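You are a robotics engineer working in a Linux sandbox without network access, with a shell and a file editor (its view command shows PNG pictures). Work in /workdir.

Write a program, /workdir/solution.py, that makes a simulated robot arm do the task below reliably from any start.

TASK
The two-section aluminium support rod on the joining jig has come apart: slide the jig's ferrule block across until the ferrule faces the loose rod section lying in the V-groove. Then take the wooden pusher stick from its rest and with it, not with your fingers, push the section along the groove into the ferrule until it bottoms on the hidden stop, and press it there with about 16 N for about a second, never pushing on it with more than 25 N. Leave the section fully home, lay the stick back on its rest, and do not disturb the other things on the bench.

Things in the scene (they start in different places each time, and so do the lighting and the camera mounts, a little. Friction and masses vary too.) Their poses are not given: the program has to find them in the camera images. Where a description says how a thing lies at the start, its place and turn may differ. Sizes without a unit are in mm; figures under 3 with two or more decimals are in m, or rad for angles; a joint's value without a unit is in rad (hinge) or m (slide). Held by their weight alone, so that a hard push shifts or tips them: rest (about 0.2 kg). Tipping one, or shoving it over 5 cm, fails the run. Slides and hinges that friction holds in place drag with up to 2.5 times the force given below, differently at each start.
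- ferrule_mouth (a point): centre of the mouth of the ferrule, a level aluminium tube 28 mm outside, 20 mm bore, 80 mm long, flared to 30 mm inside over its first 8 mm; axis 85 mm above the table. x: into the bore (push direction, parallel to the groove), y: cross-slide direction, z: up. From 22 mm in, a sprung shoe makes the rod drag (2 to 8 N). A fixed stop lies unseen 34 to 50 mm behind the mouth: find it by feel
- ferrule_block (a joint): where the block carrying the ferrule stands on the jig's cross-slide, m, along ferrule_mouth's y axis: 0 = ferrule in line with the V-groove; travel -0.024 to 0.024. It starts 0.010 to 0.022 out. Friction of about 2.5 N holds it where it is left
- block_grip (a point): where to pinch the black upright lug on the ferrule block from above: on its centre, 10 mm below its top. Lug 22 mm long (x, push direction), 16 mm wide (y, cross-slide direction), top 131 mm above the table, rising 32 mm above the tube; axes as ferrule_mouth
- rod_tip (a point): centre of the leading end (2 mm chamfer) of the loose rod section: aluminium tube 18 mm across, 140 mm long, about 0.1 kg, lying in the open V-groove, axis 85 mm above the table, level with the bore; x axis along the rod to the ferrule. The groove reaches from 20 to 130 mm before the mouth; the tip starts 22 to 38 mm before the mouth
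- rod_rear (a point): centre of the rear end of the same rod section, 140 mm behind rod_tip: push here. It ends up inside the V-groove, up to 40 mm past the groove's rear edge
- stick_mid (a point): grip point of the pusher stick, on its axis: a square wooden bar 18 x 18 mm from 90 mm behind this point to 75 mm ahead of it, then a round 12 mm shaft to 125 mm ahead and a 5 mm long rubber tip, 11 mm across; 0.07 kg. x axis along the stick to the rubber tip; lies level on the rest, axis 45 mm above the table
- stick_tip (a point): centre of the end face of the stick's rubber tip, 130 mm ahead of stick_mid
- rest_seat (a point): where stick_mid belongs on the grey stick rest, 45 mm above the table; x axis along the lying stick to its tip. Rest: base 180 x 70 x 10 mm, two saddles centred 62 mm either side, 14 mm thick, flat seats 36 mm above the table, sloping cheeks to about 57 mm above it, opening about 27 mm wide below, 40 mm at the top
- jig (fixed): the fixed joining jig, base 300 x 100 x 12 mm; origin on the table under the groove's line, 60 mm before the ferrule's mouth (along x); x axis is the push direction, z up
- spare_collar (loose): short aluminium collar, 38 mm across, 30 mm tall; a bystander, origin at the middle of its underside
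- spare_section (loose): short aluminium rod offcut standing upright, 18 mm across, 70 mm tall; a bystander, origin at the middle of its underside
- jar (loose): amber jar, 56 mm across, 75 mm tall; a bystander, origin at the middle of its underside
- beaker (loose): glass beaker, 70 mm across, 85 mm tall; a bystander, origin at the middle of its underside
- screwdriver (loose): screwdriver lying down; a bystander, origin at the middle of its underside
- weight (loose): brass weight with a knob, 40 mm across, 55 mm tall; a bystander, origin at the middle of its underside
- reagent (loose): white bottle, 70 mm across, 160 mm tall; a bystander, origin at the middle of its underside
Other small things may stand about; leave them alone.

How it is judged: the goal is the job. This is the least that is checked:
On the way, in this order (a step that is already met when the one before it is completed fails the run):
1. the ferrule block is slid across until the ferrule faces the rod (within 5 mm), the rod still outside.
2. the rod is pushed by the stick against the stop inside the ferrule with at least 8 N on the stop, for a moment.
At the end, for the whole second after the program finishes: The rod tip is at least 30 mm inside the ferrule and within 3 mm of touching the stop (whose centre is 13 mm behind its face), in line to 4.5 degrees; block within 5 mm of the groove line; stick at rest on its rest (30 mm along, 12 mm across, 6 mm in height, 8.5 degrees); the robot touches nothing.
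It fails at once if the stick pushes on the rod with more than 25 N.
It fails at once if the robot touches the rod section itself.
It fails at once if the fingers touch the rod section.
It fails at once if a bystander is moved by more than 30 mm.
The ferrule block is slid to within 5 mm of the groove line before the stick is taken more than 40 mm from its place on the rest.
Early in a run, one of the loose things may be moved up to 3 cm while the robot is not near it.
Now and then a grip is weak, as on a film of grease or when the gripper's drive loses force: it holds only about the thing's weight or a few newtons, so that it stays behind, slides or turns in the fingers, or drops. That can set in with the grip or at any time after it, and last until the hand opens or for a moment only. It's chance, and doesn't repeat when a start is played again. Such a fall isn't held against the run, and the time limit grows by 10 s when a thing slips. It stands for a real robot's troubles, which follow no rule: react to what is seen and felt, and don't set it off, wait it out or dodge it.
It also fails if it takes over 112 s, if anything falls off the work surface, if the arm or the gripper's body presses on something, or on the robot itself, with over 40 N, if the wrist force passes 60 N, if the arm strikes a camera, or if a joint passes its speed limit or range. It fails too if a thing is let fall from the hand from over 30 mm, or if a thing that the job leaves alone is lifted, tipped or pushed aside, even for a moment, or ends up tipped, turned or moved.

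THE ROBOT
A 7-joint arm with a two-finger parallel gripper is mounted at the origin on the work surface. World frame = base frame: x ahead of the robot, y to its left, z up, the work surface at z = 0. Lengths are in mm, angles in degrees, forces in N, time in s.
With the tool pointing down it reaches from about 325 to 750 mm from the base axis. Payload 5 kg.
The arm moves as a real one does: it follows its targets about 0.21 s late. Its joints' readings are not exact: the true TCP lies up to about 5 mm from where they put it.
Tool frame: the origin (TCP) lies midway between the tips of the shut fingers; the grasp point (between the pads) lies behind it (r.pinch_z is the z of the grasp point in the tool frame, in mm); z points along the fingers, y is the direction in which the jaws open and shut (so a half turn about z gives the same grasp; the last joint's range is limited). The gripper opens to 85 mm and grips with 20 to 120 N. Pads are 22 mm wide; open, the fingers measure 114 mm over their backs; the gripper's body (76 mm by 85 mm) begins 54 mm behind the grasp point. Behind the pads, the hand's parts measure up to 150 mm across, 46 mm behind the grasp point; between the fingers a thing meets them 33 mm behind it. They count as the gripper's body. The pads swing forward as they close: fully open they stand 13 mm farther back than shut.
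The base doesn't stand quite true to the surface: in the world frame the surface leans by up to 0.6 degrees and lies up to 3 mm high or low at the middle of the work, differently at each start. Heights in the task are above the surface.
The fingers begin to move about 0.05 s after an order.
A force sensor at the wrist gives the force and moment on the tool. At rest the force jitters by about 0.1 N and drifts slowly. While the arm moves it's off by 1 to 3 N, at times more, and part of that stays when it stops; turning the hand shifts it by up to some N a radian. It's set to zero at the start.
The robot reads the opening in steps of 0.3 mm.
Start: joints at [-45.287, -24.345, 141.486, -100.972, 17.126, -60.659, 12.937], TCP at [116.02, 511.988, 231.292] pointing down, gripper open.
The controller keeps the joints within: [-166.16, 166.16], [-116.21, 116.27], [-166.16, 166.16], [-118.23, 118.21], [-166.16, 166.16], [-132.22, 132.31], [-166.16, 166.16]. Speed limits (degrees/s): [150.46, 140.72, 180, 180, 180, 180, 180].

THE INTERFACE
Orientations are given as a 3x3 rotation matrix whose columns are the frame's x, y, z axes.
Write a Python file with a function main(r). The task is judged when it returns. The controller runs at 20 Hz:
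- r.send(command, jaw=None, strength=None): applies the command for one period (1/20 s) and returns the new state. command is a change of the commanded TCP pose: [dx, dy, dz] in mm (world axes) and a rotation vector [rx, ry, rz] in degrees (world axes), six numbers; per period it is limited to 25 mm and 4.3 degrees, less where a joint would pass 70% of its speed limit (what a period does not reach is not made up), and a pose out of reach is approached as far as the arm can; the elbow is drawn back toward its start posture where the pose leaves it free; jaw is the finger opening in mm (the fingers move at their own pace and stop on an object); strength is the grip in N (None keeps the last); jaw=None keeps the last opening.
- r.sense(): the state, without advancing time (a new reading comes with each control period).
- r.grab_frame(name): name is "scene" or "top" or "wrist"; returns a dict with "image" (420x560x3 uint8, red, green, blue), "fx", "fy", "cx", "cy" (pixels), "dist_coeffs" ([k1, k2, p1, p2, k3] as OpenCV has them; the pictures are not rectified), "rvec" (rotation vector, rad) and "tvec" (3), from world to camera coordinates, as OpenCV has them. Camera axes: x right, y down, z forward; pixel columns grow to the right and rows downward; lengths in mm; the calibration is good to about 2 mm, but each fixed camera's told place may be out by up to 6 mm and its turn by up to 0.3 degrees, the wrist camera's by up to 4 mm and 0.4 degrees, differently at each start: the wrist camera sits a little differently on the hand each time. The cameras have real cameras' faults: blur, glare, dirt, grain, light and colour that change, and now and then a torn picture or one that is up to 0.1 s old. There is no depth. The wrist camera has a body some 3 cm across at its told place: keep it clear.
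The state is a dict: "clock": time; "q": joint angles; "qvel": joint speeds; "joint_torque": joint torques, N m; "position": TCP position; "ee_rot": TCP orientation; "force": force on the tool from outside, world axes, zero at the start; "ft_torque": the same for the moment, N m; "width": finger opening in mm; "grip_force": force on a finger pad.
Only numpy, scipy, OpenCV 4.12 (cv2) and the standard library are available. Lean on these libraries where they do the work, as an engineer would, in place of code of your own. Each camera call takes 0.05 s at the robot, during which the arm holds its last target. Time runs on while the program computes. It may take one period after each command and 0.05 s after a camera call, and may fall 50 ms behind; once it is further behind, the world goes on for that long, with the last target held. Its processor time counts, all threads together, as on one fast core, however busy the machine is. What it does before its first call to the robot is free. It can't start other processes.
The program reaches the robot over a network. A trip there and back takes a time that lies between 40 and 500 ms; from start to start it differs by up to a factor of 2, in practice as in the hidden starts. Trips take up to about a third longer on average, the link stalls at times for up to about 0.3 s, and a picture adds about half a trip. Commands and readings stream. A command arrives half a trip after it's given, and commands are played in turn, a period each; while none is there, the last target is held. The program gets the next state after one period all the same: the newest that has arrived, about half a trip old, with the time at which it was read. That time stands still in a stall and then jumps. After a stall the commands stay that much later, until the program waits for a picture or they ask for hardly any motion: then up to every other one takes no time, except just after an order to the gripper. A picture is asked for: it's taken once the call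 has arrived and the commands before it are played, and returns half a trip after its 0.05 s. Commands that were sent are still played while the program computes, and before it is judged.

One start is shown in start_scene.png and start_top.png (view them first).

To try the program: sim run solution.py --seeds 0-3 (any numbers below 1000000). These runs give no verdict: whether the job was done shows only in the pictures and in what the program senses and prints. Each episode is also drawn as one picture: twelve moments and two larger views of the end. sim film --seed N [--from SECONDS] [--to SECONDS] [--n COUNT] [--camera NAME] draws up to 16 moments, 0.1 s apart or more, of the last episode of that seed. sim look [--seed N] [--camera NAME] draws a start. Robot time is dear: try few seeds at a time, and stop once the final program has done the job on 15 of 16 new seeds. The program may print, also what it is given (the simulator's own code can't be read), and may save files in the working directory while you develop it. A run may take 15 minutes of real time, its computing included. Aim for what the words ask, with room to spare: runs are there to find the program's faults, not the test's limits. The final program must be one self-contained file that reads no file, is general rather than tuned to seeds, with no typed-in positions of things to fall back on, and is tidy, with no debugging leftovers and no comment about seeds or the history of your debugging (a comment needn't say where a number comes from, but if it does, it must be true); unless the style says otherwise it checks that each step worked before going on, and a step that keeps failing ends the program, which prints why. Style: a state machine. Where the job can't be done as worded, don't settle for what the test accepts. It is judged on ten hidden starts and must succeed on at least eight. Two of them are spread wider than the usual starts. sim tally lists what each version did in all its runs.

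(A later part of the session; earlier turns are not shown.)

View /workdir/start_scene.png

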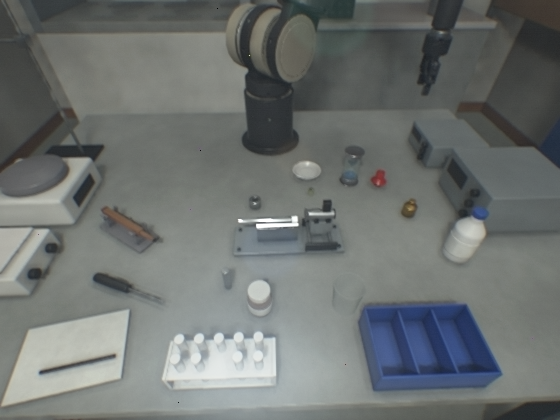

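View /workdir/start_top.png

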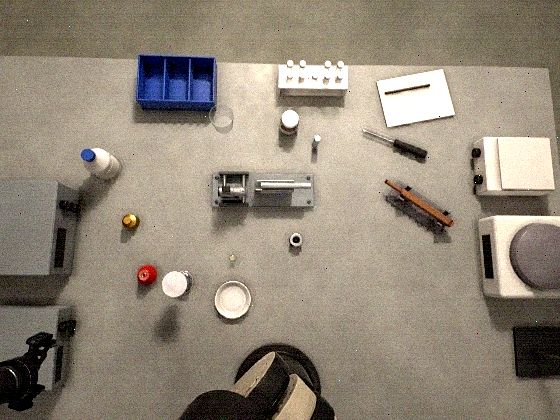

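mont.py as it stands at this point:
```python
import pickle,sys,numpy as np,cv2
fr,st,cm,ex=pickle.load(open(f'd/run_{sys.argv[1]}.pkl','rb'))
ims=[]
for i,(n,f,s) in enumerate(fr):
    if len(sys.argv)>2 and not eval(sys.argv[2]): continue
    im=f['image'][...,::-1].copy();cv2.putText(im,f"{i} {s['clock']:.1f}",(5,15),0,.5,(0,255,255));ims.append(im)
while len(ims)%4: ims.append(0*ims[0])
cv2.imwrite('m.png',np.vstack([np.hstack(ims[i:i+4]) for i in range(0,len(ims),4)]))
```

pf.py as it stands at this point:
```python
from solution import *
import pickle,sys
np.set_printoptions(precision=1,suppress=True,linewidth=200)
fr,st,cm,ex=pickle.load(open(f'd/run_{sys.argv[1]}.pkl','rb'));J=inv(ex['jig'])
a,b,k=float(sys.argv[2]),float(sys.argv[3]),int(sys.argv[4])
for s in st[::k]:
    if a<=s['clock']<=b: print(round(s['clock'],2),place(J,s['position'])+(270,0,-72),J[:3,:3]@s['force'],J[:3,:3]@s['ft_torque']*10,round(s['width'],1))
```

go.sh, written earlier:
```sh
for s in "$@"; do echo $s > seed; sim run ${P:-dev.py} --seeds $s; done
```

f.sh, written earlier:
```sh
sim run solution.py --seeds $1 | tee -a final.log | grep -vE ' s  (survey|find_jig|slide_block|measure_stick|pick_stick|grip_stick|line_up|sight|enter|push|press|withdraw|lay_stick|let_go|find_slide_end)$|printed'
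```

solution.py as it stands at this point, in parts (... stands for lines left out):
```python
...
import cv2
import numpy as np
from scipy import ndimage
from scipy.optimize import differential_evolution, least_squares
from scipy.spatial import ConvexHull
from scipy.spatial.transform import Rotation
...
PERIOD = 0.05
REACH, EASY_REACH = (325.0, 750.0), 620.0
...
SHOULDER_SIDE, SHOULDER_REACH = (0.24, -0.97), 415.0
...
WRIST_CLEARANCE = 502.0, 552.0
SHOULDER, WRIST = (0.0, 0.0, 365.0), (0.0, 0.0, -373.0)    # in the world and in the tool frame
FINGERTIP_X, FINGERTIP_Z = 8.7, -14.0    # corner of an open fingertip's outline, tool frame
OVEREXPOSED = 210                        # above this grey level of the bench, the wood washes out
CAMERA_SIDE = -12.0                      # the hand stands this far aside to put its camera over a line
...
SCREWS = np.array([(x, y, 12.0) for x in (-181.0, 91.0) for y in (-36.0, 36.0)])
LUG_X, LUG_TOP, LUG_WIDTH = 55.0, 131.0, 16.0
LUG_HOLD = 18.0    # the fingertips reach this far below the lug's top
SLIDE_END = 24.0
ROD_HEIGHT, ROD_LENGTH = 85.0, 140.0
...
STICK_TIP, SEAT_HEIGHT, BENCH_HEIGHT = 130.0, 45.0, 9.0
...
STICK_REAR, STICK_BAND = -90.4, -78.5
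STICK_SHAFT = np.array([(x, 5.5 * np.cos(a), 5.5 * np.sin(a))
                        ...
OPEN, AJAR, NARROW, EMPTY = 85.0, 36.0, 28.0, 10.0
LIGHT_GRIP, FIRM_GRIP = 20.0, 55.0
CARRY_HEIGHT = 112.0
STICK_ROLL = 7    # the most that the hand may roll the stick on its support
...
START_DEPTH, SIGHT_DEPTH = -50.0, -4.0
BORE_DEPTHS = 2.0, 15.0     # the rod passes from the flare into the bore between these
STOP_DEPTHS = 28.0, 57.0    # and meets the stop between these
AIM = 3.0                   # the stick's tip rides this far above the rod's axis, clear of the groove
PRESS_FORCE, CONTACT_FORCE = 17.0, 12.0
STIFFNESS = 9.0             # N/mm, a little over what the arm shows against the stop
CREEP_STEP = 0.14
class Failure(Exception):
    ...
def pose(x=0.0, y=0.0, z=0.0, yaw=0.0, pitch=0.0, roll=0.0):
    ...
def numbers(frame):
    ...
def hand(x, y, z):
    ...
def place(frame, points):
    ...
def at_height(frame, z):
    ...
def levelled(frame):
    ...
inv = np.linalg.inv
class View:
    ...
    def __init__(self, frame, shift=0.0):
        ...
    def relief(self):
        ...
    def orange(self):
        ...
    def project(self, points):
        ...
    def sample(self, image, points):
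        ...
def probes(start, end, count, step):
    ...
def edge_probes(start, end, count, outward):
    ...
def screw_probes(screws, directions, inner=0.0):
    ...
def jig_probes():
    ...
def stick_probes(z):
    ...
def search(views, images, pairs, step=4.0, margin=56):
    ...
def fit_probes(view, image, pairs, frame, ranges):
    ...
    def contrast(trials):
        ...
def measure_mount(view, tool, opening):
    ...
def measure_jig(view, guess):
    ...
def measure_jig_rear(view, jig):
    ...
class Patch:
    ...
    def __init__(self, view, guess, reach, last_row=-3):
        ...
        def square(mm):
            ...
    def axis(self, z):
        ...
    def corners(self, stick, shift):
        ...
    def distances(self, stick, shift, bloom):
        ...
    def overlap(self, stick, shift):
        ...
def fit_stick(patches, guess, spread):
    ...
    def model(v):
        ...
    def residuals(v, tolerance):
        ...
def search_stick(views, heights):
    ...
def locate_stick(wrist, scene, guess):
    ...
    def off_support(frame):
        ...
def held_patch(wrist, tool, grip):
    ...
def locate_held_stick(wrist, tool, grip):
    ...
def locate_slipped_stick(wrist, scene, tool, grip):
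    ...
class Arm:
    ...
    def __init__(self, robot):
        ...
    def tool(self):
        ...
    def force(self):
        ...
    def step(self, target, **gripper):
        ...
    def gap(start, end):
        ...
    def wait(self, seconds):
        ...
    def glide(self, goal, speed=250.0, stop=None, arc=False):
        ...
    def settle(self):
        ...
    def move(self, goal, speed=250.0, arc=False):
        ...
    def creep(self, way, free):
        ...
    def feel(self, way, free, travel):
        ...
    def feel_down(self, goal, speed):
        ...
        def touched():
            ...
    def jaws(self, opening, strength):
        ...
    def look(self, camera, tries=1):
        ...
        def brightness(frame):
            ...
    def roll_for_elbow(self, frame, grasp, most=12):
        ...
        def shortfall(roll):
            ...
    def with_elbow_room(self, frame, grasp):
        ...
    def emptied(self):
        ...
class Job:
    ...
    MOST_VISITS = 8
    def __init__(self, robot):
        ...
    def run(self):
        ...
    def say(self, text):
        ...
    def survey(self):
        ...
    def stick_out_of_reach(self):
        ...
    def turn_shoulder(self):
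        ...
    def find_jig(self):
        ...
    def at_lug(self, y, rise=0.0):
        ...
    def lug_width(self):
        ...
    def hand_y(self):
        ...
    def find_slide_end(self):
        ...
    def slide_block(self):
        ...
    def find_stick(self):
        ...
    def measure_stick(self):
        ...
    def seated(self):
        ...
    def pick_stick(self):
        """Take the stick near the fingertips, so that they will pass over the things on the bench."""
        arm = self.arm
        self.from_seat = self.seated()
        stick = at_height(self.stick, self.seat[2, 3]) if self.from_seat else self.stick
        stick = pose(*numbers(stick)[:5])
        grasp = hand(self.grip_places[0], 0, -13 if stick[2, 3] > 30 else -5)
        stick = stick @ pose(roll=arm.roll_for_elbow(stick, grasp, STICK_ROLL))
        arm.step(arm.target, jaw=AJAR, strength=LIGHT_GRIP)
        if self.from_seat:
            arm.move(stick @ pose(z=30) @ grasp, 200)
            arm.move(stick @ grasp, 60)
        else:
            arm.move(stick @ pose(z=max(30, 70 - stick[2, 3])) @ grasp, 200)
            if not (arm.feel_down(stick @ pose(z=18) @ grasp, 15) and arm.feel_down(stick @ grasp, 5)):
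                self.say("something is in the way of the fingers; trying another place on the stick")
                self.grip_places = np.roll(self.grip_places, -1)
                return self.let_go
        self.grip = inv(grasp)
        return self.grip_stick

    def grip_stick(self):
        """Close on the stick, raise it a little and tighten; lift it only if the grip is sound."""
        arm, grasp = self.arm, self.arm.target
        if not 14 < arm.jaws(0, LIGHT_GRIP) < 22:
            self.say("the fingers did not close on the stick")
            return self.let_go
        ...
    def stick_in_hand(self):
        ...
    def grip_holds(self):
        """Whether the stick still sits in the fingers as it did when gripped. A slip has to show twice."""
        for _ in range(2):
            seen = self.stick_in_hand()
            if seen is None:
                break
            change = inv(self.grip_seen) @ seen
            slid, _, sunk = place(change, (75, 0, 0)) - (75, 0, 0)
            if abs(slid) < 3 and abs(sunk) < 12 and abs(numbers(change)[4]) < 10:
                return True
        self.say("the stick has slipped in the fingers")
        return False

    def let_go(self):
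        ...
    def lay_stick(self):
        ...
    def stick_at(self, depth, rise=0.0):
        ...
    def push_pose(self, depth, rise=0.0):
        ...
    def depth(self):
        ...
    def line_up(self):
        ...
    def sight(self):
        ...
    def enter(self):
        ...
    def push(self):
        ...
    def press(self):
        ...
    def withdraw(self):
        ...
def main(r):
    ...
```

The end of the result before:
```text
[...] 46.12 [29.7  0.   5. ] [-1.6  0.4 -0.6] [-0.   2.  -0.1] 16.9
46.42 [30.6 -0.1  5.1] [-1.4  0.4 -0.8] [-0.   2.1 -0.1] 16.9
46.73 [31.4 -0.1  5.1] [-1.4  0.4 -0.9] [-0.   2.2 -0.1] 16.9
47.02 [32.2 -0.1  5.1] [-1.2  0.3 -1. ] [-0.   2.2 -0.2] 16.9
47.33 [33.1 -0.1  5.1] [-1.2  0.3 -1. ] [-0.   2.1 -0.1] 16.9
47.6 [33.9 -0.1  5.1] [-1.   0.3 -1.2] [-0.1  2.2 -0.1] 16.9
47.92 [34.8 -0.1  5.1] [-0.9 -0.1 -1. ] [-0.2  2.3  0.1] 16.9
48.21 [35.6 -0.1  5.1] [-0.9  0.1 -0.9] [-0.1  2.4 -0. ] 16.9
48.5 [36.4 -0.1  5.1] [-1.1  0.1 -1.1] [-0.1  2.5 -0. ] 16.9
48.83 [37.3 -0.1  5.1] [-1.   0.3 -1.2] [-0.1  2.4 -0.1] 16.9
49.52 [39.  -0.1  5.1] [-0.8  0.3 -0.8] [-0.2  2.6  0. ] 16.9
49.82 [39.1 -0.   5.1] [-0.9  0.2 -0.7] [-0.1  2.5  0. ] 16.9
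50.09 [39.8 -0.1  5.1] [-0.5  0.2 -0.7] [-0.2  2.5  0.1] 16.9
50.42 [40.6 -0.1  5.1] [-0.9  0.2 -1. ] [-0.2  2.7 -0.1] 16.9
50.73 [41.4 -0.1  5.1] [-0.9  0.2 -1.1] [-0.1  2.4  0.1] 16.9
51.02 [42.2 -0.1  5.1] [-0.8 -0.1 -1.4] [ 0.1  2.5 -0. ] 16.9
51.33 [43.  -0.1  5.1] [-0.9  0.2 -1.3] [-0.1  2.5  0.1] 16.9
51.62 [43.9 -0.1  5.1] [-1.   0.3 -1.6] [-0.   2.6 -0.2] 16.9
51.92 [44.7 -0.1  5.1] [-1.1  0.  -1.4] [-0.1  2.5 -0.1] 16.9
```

```bash
cd /workdir && mv final.log final_d.log && bash f.sh 140-145 | grep -v drawn
```

```text
seed 140: ran (78.51 s, 1.7 s of it while the program computed)
  peaks (forces smoothed over 0.04 s; joint_speed as a share of its limit): {'wrist_N': 19.61, 'joint_speed': 0.48}
      21.4 s  turn_shoulder
      64.9 s  pressed with 17.8 N, 44 mm in
      76.8 s  done: the rod is home and the stick is on its rest
seed 141: ran (66.63 s, 1.64 s of it while the program computed)
  peaks (forces smoothed over 0.04 s; joint_speed as a share of its limit): {'wrist_N': 16.57, 'joint_speed': 0.24}
      55.4 s  pressed with 15.8 N, 46 mm in
      65.0 s  done: the rod is home and the stick is on its rest
seed 142: ran (79.09 s, 1.53 s of it while the program computed)
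  peaks (forces smoothed over 0.04 s; joint_speed as a share of its limit): {'wrist_N': 17.77, 'joint_speed': 0.61}
      20.8 s  turn_shoulder
      66.7 s  pressed with 17.4 N, 50 mm in
      77.5 s  done: the rod is home and the stick is on its rest
seed 143: ran (73.34 s, 1.93 s of it while the program computed)
  peaks (forces smoothed over 0.04 s; joint_speed as a share of its limit): {'wrist_N': 16.89, 'joint_speed': 0.22}
      58.8 s  pressed with 16.3 N, 47 mm in
      71.5 s  done: the rod is home and the stick is on its rest
seed 144: ran (63.76 s, 1.87 s of it while the program computed)
  peaks (forces smoothed over 0.04 s; joint_speed as a share of its limit): {'wrist_N': 20.12, 'joint_speed': 0.24}
      52.6 s  pressed with 16.3 N, 35 mm in
      62.1 s  done: the rod is home and the stick is on its rest
seed 145: ran (76.23 s, 2.03 s of it while the program computed)
  peaks (forces smoothed over 0.04 s; joint_speed as a share of its limit): {'wrist_N': 17.59, 'joint_speed': 0.49}
      21.3 s  turn_shoulder
      63.4 s  pressed with 17.0 N, 45 mm in
      74.6 s  done: the rod is home and the stick is on its rest
6 run
```

```bash
cd /workdir && bash f.sh 146-150 | grep -v drawn
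```

```text
seed 146: ran (64.67 s, 1.73 s of it while the program computed)
  peaks (forces smoothed over 0.04 s; joint_speed as a share of its limit): {'wrist_N': 16.17, 'joint_speed': 0.24}
      52.7 s  pressed with 15.7 N, 39 mm in
      63.0 s  done: the rod is home and the stick is on its rest
seed 147: ran (69.22 s, 1.94 s of it while the program computed)
  peaks (forces smoothed over 0.04 s; joint_speed as a share of its limit): {'wrist_N': 21.11, 'joint_speed': 0.38}
       1.2 s  turn_shoulder
      56.2 s  pressed with 16.1 N, 38 mm in
      67.6 s  done: the rod is home and the stick is on its rest
seed 148: ran (73.63 s, 2.33 s of it while the program computed)
  peaks (forces smoothed over 0.04 s; joint_speed as a share of its limit): {'wrist_N': 20.47, 'joint_speed': 0.23}
      60.7 s  pressed with 15.6 N, 49 mm in
      72.0 s  done: the rod is home and the stick is on its rest
seed 149: ran (65.93 s, 1.73 s of it while the program computed)
  peaks (forces smoothed over 0.04 s; joint_speed as a share of its limit): {'wrist_N': 20.57, 'joint_speed': 0.22}
      53.2 s  pressed with 16.1 N, 35 mm in
      64.3 s  done: the rod is home and the stick is on its rest
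seed 150: ran (64.95 s, 1.44 s of it while the program computed)
  peaks (forces smoothed over 0.04 s; joint_speed as a share of its limit): {'wrist_N': 17.37, 'joint_speed': 0.23}
      53.1 s  pressed with 16.9 N, 46 mm in
      63.3 s  done: the rod is home and the stick is on its rest
5 run
```

```bash
cd /workdir && bash f.sh 151-155 | grep -v drawn; sim tally | tail -12; python3 - <<'E'
import cv2,glob,numpy as np
ims=[]
for s in range(140,156):
    im=cv2.imread(sorted(glob.glob(f'/workdir/pics/film_*_{s}.png'))[-1])
    w=im[700:1060,200:400];t=cv2.resize(im[800:1020,760:1000],(330,360),interpolation=cv2.INTER_CUBIC)
    x=np.hstack([w,t]);cv2.putText(x,str(s),(5,20),0,.7,(0,255,255),2);ims.append(x)
cv2.imwrite('/workdir/m.png',np.vstack([np.hstack(ims[i:i+4]) for i in range(0,16,4)]))
E
```

View /workdir/m.png

```text
seed 151: ran (70.76 s, 1.34 s of it while the program computed)
  peaks (forces smoothed over 0.04 s; joint_speed as a share of its limit): {'wrist_N': 19.45, 'joint_speed': 0.21}
      58.5 s  pressed with 16.2 N, 44 mm in
      69.1 s  done: the rod is home and the stick is on its rest
seed 152: ran (72.08 s, 1.67 s of it while the program computed)
  peaks (forces smoothed over 0.04 s; joint_speed as a share of its limit): {'wrist_N': 17.24, 'joint_speed': 0.2}
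      59.3 s  pressed with 16.0 N, 46 mm in
      70.3 s  done: the rod is home and the stick is on its rest
seed 153: ran (71.42 s, 1.5 s of it while the program computed)
  peaks (forces smoothed over 0.04 s; joint_speed as a share of its limit): {'wrist_N': 17.94, 'joint_speed': 0.38}
       1.4 s  turn_shoulder
      59.0 s  pressed with 16.4 N, 49 mm in
      69.8 s  done: the rod is home and the stick is on its rest
seed 154: ran (61.45 s, 1.84 s of it while the program computed)
  peaks (forces smoothed over 0.04 s; joint_speed as a share of its limit): {'wrist_N': 18.64, 'joint_speed': 0.24}
      50.7 s  pressed with 16.1 N, 34 mm in
      59.9 s  done: the rod is home and the stick is on its rest
seed 155: ran (72.96 s, 1.7 s of it while the program computed)
  peaks (forces smoothed over 0.04 s; joint_speed as a share of its limit): {'wrist_N': 16.57, 'joint_speed': 0.38}
       1.7 s  turn_shoulder
      59.5 s  pressed with 16.4 N, 45 mm in
      71.3 s  done: the rod is home and the stick is on its rest
5 run
version 8, dev.py: 4 runs, on seeds 2-4,8; peak wrist force 61 N, highest fall 2 mm, largest shift of a thing to be left alone 0 mm
version 9, devt.py: 3 runs, on seeds 3-5; peak wrist force 25 N, highest fall 0 mm, largest shift of a thing to be left alone 0 mm
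version 10, devg.py: 4 runs, on seeds 6-9; peak wrist force 18 N, highest fall 3 mm, largest shift of a thing to be left alone 0 mm
version 11, devf.py: 5 runs, on seeds 10-11,13-15; peak wrist force 34 N, highest fall 66 mm, largest shift of a thing to be left alone 2 mm
version 12, devh.py: 5 runs, on seeds 5,7-8,10-11; peak wrist force 52 N, highest fall 0 mm, largest shift of a thing to be left alone 0 mm
version 13, dev.py: 13 runs, on seeds 5,8,11-12,110,115,120,132; peak wrist force 73 N, highest fall 1 mm, largest shift of a thing to be left alone 0 mm
version 14, solution.py: 12 runs, on seeds 100-111; peak wrist force 28 N, highest fall 1 mm, largest shift of a thing to be left alone 0 mm
version 15, solution.py: 4 runs, on seeds 112-115; peak wrist force 62 N, highest fall 0 mm, largest shift of a thing to be left alone 0 mm
version 16, devs.py: 1 runs, on seeds 115; peak wrist force 61 N, highest fall 0 mm, largest shift of a thing to be left alone 0 mm
version 17, solution.py: 5 runs, on seeds 120-124; peak wrist force 21 N, highest fall 0 mm, largest shift of a thing to be left alone 0 mm
version 18, solution.py: 5 runs, on seeds 130-134; peak wrist force 25 N, highest fall 0 mm, largest shift of a thing to be left alone 0 mm
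version 19, solution.py as it stands: 16 runs, on seeds 140-155; peak wrist force 21 N, highest fall 1 mm, largest shift of a thing to be left alone 0 mm
```

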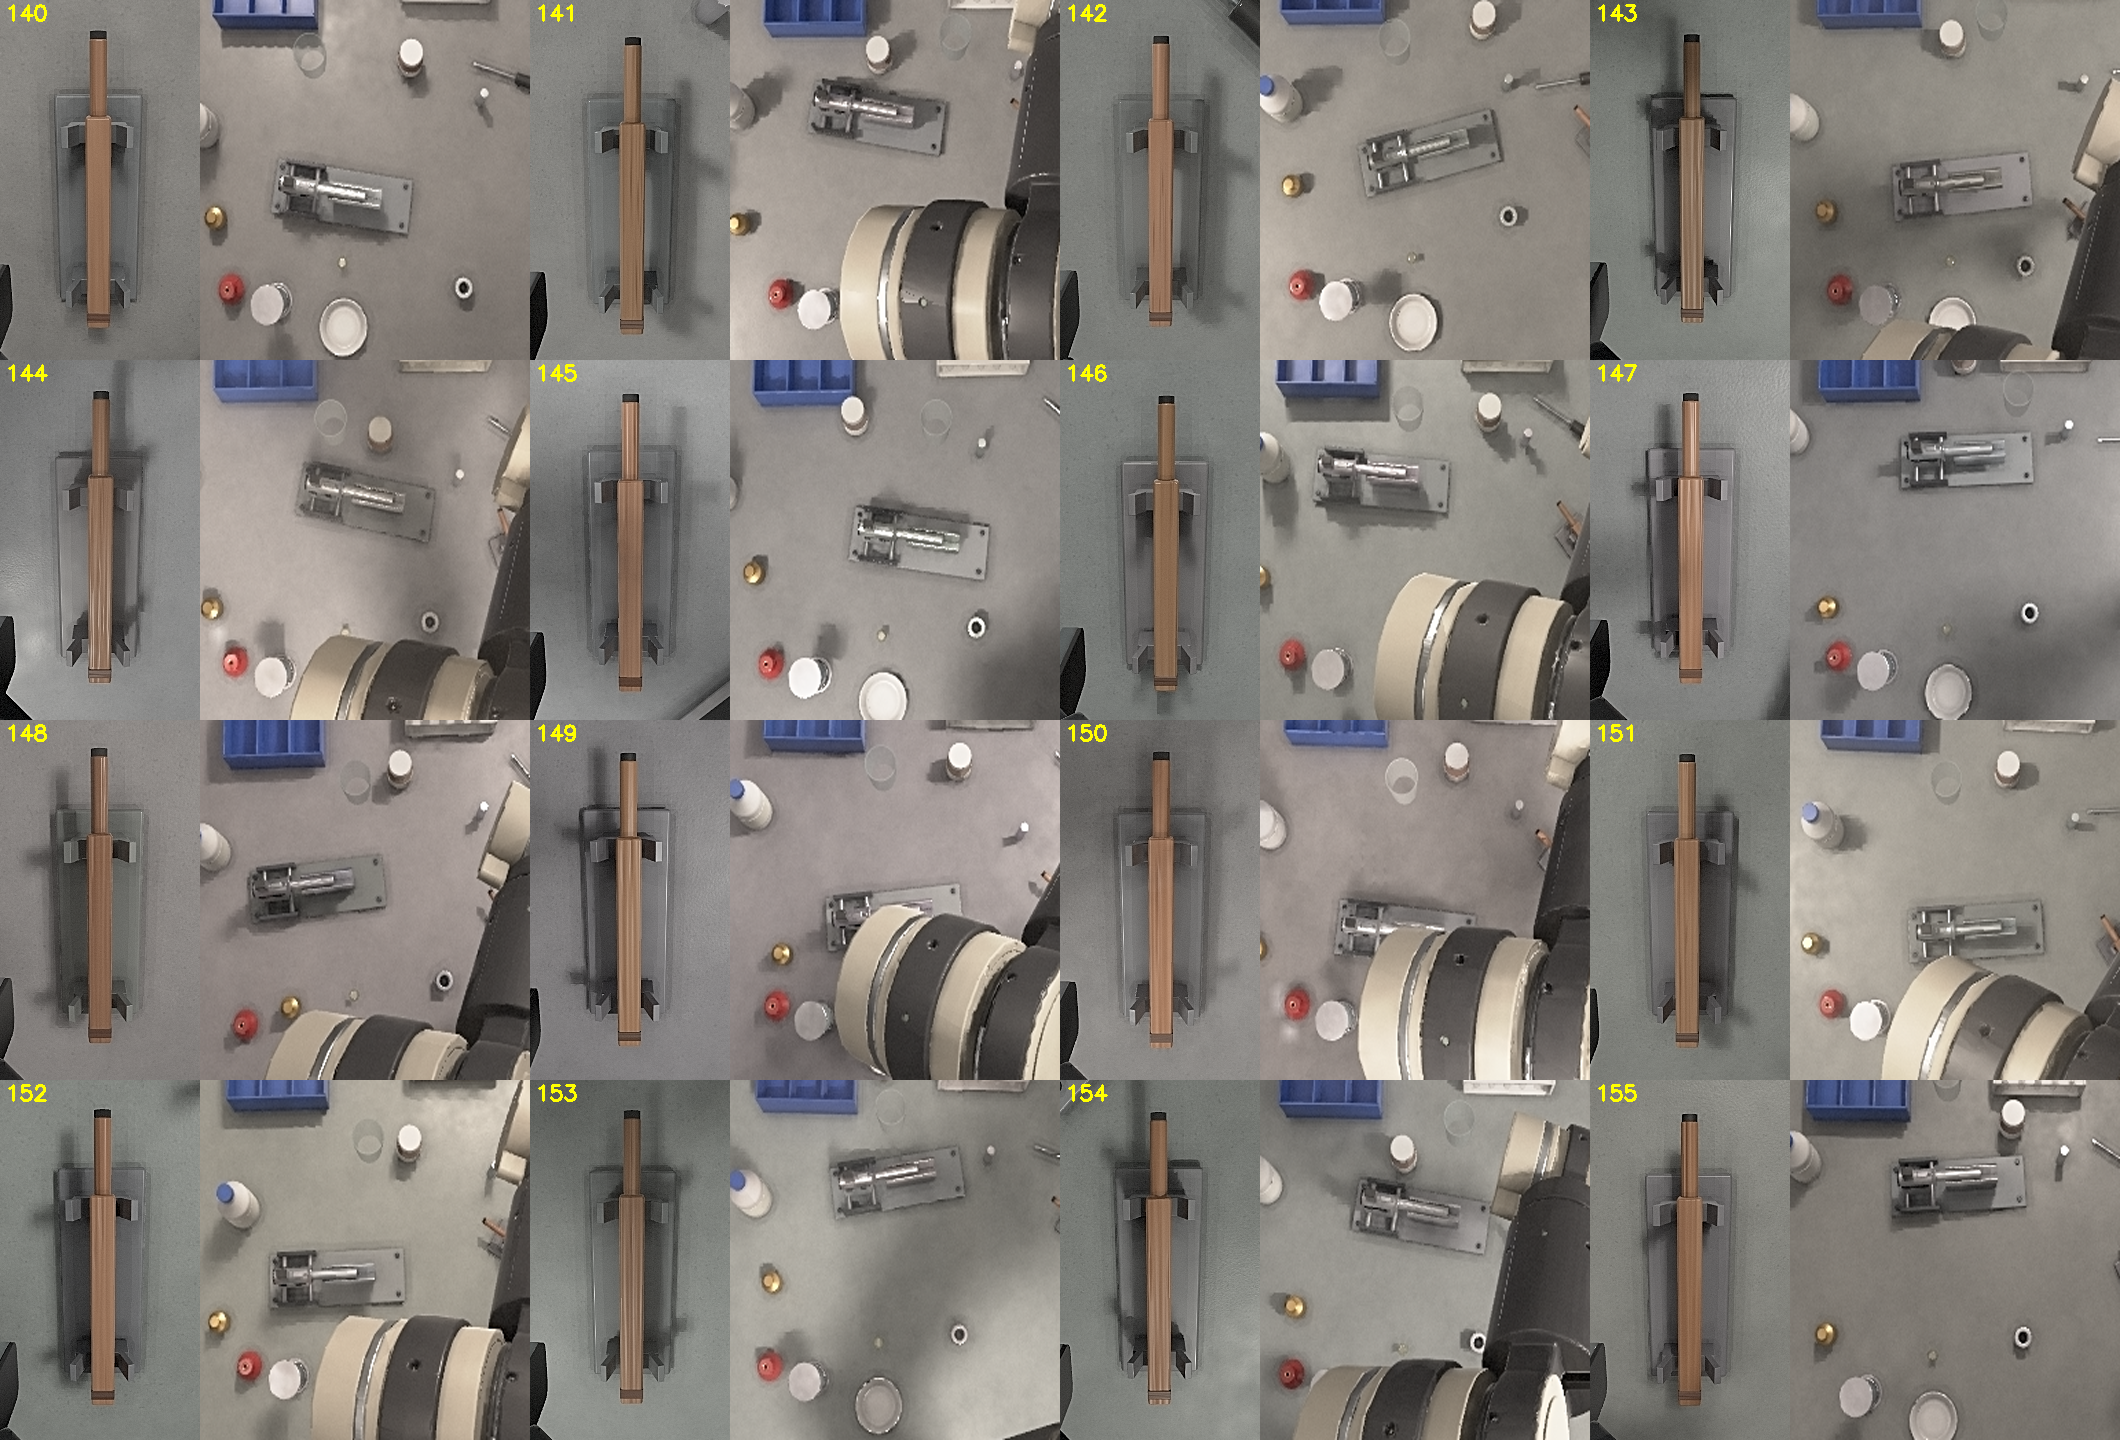

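```bash
cd /workdir && cat > devw.py <<'E'
import sys; sys.path.insert(0,'/workdir')
import numpy as np, solution, dev
class J(solution.Job):
    def __init__(s,r):
        super().__init__(r);send=r.send;s.first=True;s.next=None;s.pushed=False
        def f(c,jaw=None,strength=None):
            if strength==solution.FIRM_GRIP and s.first: s.first=False;jaw=18.0;print('FAULT weak')
            if s.next is not None: jaw,s.next=s.next,None
            return send(c,jaw=jaw,strength=strength)
        r.send=f
    def say(s,t):
        if t=='push' and not s.pushed: s.pushed=True;s.next=18.03;print('FAULT slide')
        if t.startswith('the stick has slipped'): s.next=0
        super().say(t)
solution.Job=J
main=dev.main
E
P=devw.py bash go.sh 120; grep -c "grip_stick" final.log; grep -nE "DBG|seed|open\(" solution.py; awk 'length>115' solution.py; python3 - <<'E'
import re
s=open('/workdir/solution.py').read()
for n in set(re.findall(r'\b[A-Z][A-Z_]{2,}\b',s))|set(re.findall(r'def (\w+)',s)):
    if len(re.findall(r'\b'+n+r'\b',s))<2: print('once',n)
E
sed -n 14,58p solution.py
```

```text
seed 120: stopped at 122.01 s: out of time (122.01 s, 3.85 s of it while the program computed)
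  peaks (forces smoothed over 0.04 s; joint_speed as a share of its limit): {'wrist_N': 19.06, 'joint_speed': 0.23}
  printed:
       0.0 s  survey
       1.7 s  find_jig
       8.4 s  find_slide_end
      17.0 s  slide_block
    line 1.82 jig [540.75 169.12  -1.9   93.81] w 28.028000000000002
      21.6 s  measure_stick
      27.6 s  pick_stick
      31.5 s  grip_stick
    FAULT weak
      33.7 s  the grip is weak; setting the stick down to grip it again
      35.2 s  grip_stick
       slip [-0.17  3.51] -1.4
      38.1 s  line_up
       slip [0.44 2.58] 5.3
      42.1 s  sight
      45.2 s  enter
    FAULT slide
      50.8 s  push
       slip [-25.81 -92.52] 33.6
       slip [-28.51 -90.75] 33.5
      52.4 s  the stick has slipped in the fingers
      52.4 s  withdraw
      54.1 s  lay_stick
      55.0 s  the stick has slipped in the fingers
      55.0 s  find_stick
      58.2 s  measure_stick
      62.2 s  pick_stick
      75.5 s  grip_stick
       slip [ 0.27 -3.4 ] 4.4
      78.7 s  line_up
       slip [-0.93 -3.32] -2.6
      81.4 s  push
       slip [-0.98 -3.19] -2.7
       slip [-1.76 -2.54] -3.6
       slip [-1.49 -1.96] -4.0
       slip [-1.56 -1.08] -4.9
      98.6 s  the stop was not felt
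      98.6 s  withdraw
     100.8 s  lay_stick
       slip [-1.12 -3.91] -3.0
     108.7 s  let_go
     109.7 s  measure_stick
     114.0 s  pick_stick
     118.0 s  grip_stick
       slip [-0.2  -3.29] -3.0
     120.8 s  line_up
    mount [-1.15  2.04 -1.26] lag 0.5708500000000001 q4 -115.55791118632506
seed 120 drawn, picture: /workdir/pics/film_101_120.png
1 run
16
205:                                  tol=2e-4, seed=0, polish=False, vectorized=True, updating="deferred").x
once BORDER_REPLICATE
once DIST_HUBER
once main
once MORPH_OPEN
once MORPH_CLOSE
cv2.setNumThreads(1)

PERIOD = 0.05
REACH, EASY_REACH = (325.0, 750.0), 620.0
# In the start posture joint 1 runs out when the hand is much farther than this in this direction.
SHOULDER_SIDE, SHOULDER_REACH = (0.24, -0.97), 415.0
# The elbow nears its stop when the wrist is this near the shoulder (joint 2 negative, positive).
WRIST_CLEARANCE = 502.0, 552.0
SHOULDER, WRIST = (0.0, 0.0, 365.0), (0.0, 0.0, -373.0)    # in the world and in the tool frame
FINGERTIP_X, FINGERTIP_Z = 8.7, -14.0    # corner of an open fingertip's outline, tool frame
OVEREXPOSED = 210                        # above this grey level of the bench, the wood washes out
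CAMERA_SIDE = -12.0                      # the hand stands this far aside to put its camera over a line

# The jig's frame: on the table under the lined-up ferrule's mouth, x the push direction.
SCREWS = np.array([(x, y, 12.0) for x in (-181.0, 91.0) for y in (-36.0, 36.0)])
LUG_X, LUG_TOP, LUG_WIDTH = 55.0, 131.0, 16.0
LUG_HOLD = 18.0    # the fingertips reach this far below the lug's top
SLIDE_END = 24.0
ROD_HEIGHT, ROD_LENGTH = 85.0, 140.0

# The stick's frame: at its grip point, x toward the rubber tip.
STICK_TIP, SEAT_HEIGHT, BENCH_HEIGHT = 130.0, 45.0, 9.0
# The wood as it looks in the pictures, a little slimmer and longer than it is. In poor light it
# seems to end at the dark band near its rear.
STICK_REAR, STICK_BAND = -90.4, -78.5
STICK_SHAFT = np.array([(x, 5.5 * np.cos(a), 5.5 * np.sin(a))
                        for x in (70.0, 125.4) for a in np.radians(range(0, 360, 30))])

# Gripping. Closing drags the pads downward, so the grip is light until the stick is off its support.
OPEN, AJAR, NARROW, EMPTY = 85.0, 36.0, 28.0, 10.0
LIGHT_GRIP, FIRM_GRIP = 20.0, 55.0
CARRY_HEIGHT = 112.0
STICK_ROLL = 7    # the most that the hand may roll the stick on its support

# Pushing. A depth is how far the rod's tip is inside the ferrule, given the stick is against the rod.
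START_DEPTH, SIGHT_DEPTH = -50.0, -4.0
BORE_DEPTHS = 2.0, 15.0     # the rod passes from the flare into the bore between these
STOP_DEPTHS = 28.0, 57.0    # and meets the stop between these
AIM = 3.0                   # the stick's tip rides this far above the rod's axis, clear of the groove
PRESS_FORCE, CONTACT_FORCE = 17.0, 12.0
STIFFNESS = 9.0             # N/mm, a little over what the arm shows against the stop
CREEP_STEP = 0.14


class Failure(Exception):
```

```bash
cd /workdir && python3 mont.py 120 "50<s['clock']<100"; python3 pf.py 120 83 99 10; python3 - <<'E'
import pickle,numpy as np
from solution import *
np.set_printoptions(precision=1,suppress=True,linewidth=200)
fr,st,cm,ex=pickle.load(open('d/run_120.pkl','rb'))
for i,(n,f,s) in enumerate(fr):
    T=np.eye(4);T[:3,:3]=s['ee_rot'];T[:3,3]=s['position']
    if n=='wrist' and 16<s['width']<19:
        g=locate_held_stick(View(f,T[:3,:3]@ex['mount']),T,inv(hand(0,0,-9)))
        print(i,round(s['clock']),numbers(T@hand(0,0,0)),None if g is None else (numbers(hand(0,0,0)@g),place(hand(0,0,0)@g,[(60,0,0),(130,0,0)])[:,2]))
E
```

View /workdir/m.png

```text
83.29 [-10.9  -0.1  11.1] [-0.1 -0.1 -0.5] [-0.1  0.1  0. ] 16.6
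83.8 [ 8.3 -0.1 11.1] [-0.1  0.  -0.8] [-0.1  0.1 -0.1] 16.6
84.3 [22.7 -0.1 11.1] [-0.  -0.2 -0.7] [-0.1 -0.1  0.1] 16.6
85.25 [28.  -0.1 11.2] [ 0.1 -0.1 -0.3] [-0.1  0.1  0.1] 16.6
85.74 [28.9 -0.1 11.1] [ 0.1  0.1 -0.5] [-0.1  0.   0. ] 16.6
86.25 [30.3 -0.  11.1] [-0.   0.3 -0.6] [-0.1  0.1  0.1] 16.6
86.74 [31.7 -0.  11.1] [-0.2  0.2 -0.8] [-0.   0.1 -0.1] 16.6
87.24 [33.1 -0.  11.1] [-0.   0.1 -0.4] [-0.1  0.2 -0. ] 16.6
87.74 [34.5 -0.  11.1] [ 0.2  0.  -0.6] [-0.1 -0.  -0.1] 16.6
88.24 [35.9 -0.  11.1] [-0.2  0.1 -0.7] [-0.   0.1  0. ] 16.6
88.74 [37.3 -0.  11.1] [-0.4  0.1 -0.4] [-0.3 -0.1 -0.1] 16.6
89.82 [39.2 -0.  11.1] [-0.3 -0.1 -0. ] [-0.2 -0.2  0.1] 16.6
90.3 [40.2 -0.  11.1] [-0.3 -0.4  0.2] [-0.2 -0.3 -0.1] 16.6
90.81 [41.5 -0.  11.1] [-0.4 -0.3  0.2] [-0.4 -0.4 -0.2] 16.6
91.32 [42.9 -0.  11.1] [-0.4 -0.5  0.5] [-0.4 -0.4 -0.2] 16.6
91.81 [44.3 -0.  11.1] [-0.5 -0.7  1. ] [-0.5 -0.7 -0.3] 16.6
92.3 [45.7 -0.  11.1] [-0.5 -0.7  1.4] [-0.6 -0.8 -0.3] 16.6
92.81 [47.1 -0.  11.1] [-0.5 -0.4  2. ] [-0.8 -0.9 -0.4] 16.6
93.32 [48.5 -0.  11.1] [-0.9 -0.4  2.1] [-0.8 -0.7 -0.4] 16.6
94.26 [50.3 -0.  11.1] [-0.4 -0.6  2.5] [-0.8 -1.4 -0.5] 16.6
94.74 [51.3 -0.  11.1] [-0.9 -0.6  2.8] [-1.1 -1.2 -0.5] 16.6
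95.25 [52.7 -0.  11.1] [-0.9 -0.5  3.1] [-1.1 -1.1 -0.6] 16.6
95.75 [54.1 -0.  11.1] [-1.2 -0.8  3.8] [-1.4 -1.2 -0.6] 16.6
96.25 [55.5 -0.  11.1] [-1.8 -0.9  3.9] [-1.5 -1.1 -0.7] 16.6
96.76 [56.8 -0.1 11.1] [-1.9 -1.2  4.5] [-1.5 -1.4 -0.8] 16.6
97.05 [57.7 -0.1 11.1] [-1.8 -1.2  4.6] [-1.6 -1.6 -0.7] 16.6
97.73 [59.1 -0.  11.1] [-2.2 -1.1  5.1] [-1.6 -1.2 -0.8] 16.6
98.74 [61.4 -0.1 11.2] [-2.4 -1.3  6.2] [-2.  -1.5 -0.9] 16.6
11 33 [ 387.2 -218.7   26.8   25.8   -0.     7. ] (array([-1.7, -0. ,  8.4, -0. , -8.3, -0. ]), array([17. , 27.1]))
12 36 [ 387.1 -218.7   26.7   25.8   -0.     7. ] (array([-2.1, -0. ,  7.9, -0. , -8.8, -0. ]), array([17.1, 27.8]))
13 42 [ 562.2 -150.1   69.5   93.8   -0.     0. ] (array([-2.8, -0. , 17.6, -0. , -3.5, -0. ]), array([21.2, 25.4]))
14 45 [ 559.6 -104.1   69.7   93.8   -0.    -0. ] (array([-2.8, -0. , 17.1, -0. , -3.9, -0. ]), array([21.2, 25.9]))
15 45 [ 559.5 -104.1   69.6   93.8   -0.    -0. ] (array([-2.7, -0. , 16.5, -0. , -3.7, -0. ]), array([20.4, 25. ]))
16 52 [560.1 -74.4  69.7  93.8  -0.    0. ] (array([ -4.9,   0. , -48.2,   0. ,  24.5,   0. ]), array([ -73.1, -102.2]))
17 52 [560.  -74.4  69.7  93.8  -0.    0. ] (array([ -7.8,   0. , -46.9,   0. ,  24.7,   0. ]), array([ -71.9, -101.2]))
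24 77 [561.7 -93.5   5.3  95.6  -0.1  -0. ] (array([-2. ,  0. , 12.6,  0. , -5.2,  0. ]), array([18. , 24.3]))
25 81 [ 564.8 -152.1   81.2   93.8   -0.     0. ] (array([-2.2, -0. ,  5.7, -0. , -7.9, -0. ]), array([13.9, 23.5]))
26 85 [559.6 -74.7  81.3  93.8  -0.   -0. ] (array([-2.3, -0. ,  5.7, -0. , -7.9, -0. ]), array([14. , 23.7]))
27 89 [558.8 -63.4  81.2  93.8  -0.    0. ] (array([-3. , -0. ,  5.1, -0. , -8.8, -0. ]), array([14.3, 25.1]))
28 94 [558.1 -52.4  81.2  93.8  -0.    0. ] (array([-2.7, -0. ,  5.2, -0. , -9.3, -0. ]), array([14.8, 26.1]))
29 99 [557.4 -41.3  81.3  93.8  -0.   -0. ] (array([ -2.6,  -0. ,   4.9,  -0. , -10.2,  -0. ]), array([15.5, 27.9]))
30 104 [ 387.5 -219.5  107.2   25.8   -0.     7. ] (array([-2.3,  0. ,  4.5, -0. , -8.3,  0. ]), array([13.2, 23.3]))
37 119 [ 387.9 -218.8   30.4   24.5    0.1    7. ] (array([-1.4, -0. ,  5.2, -0. , -8.3, -0. ]), array([13.9, 24. ]))
```

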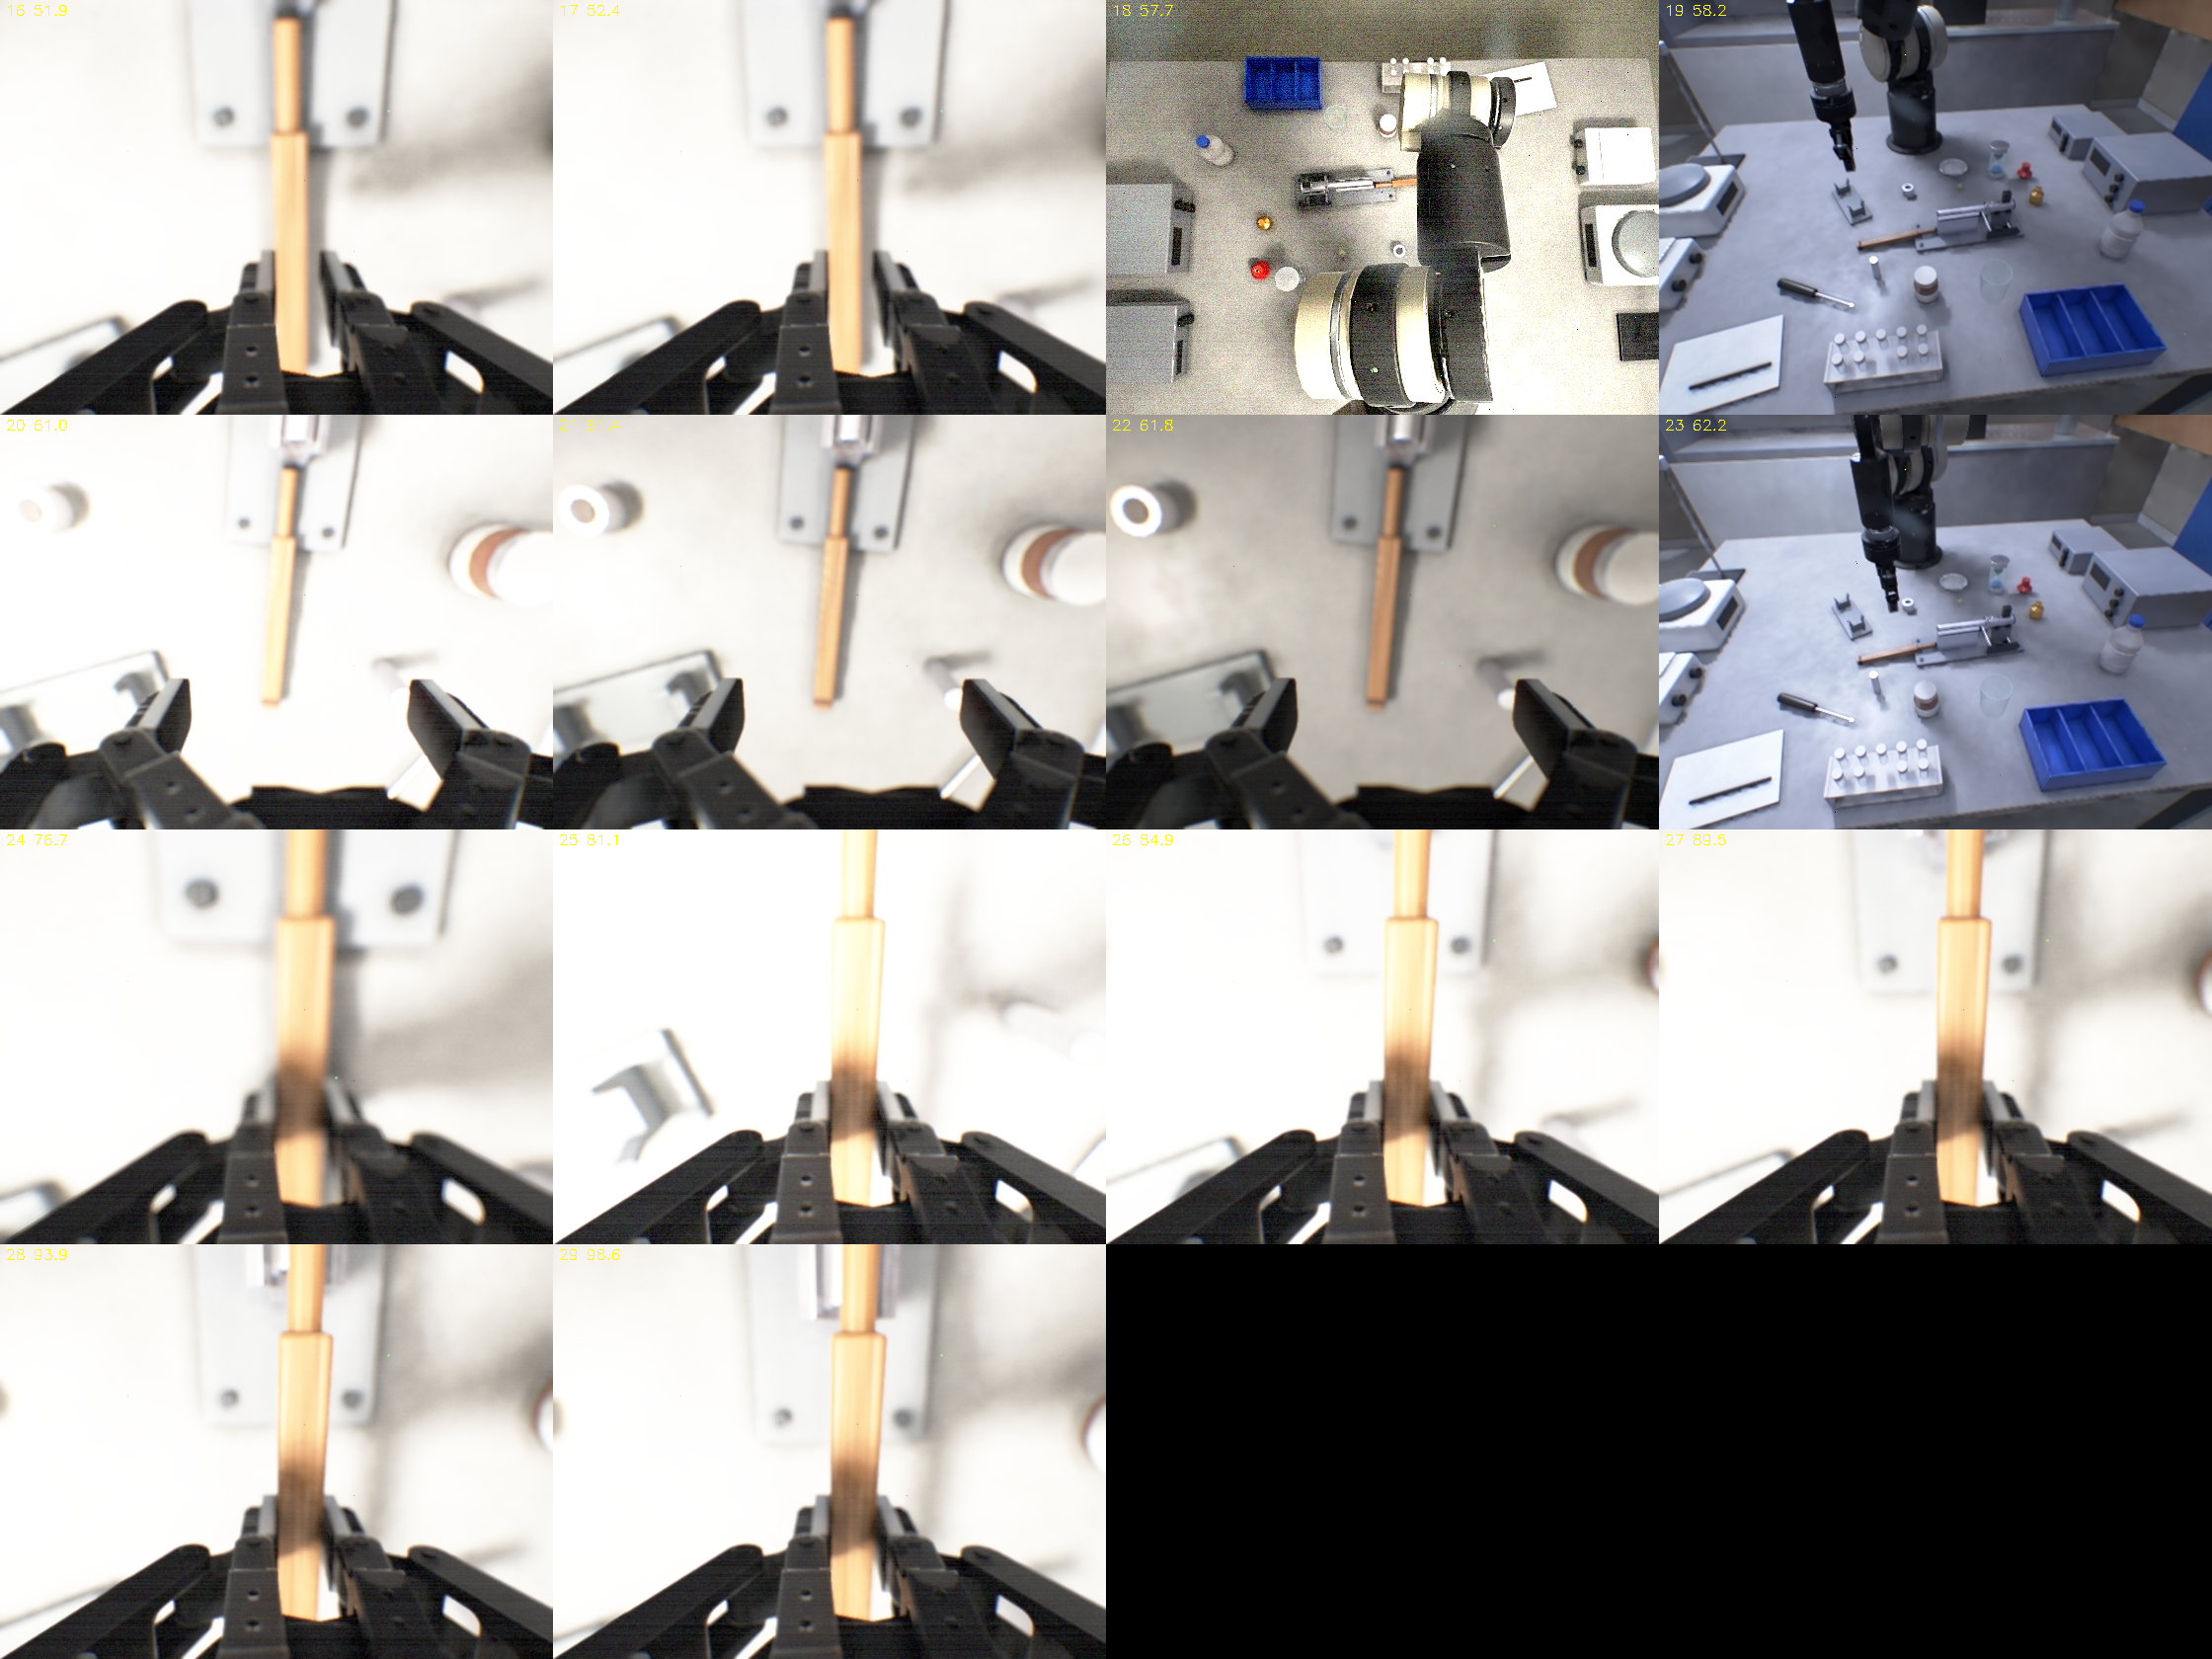

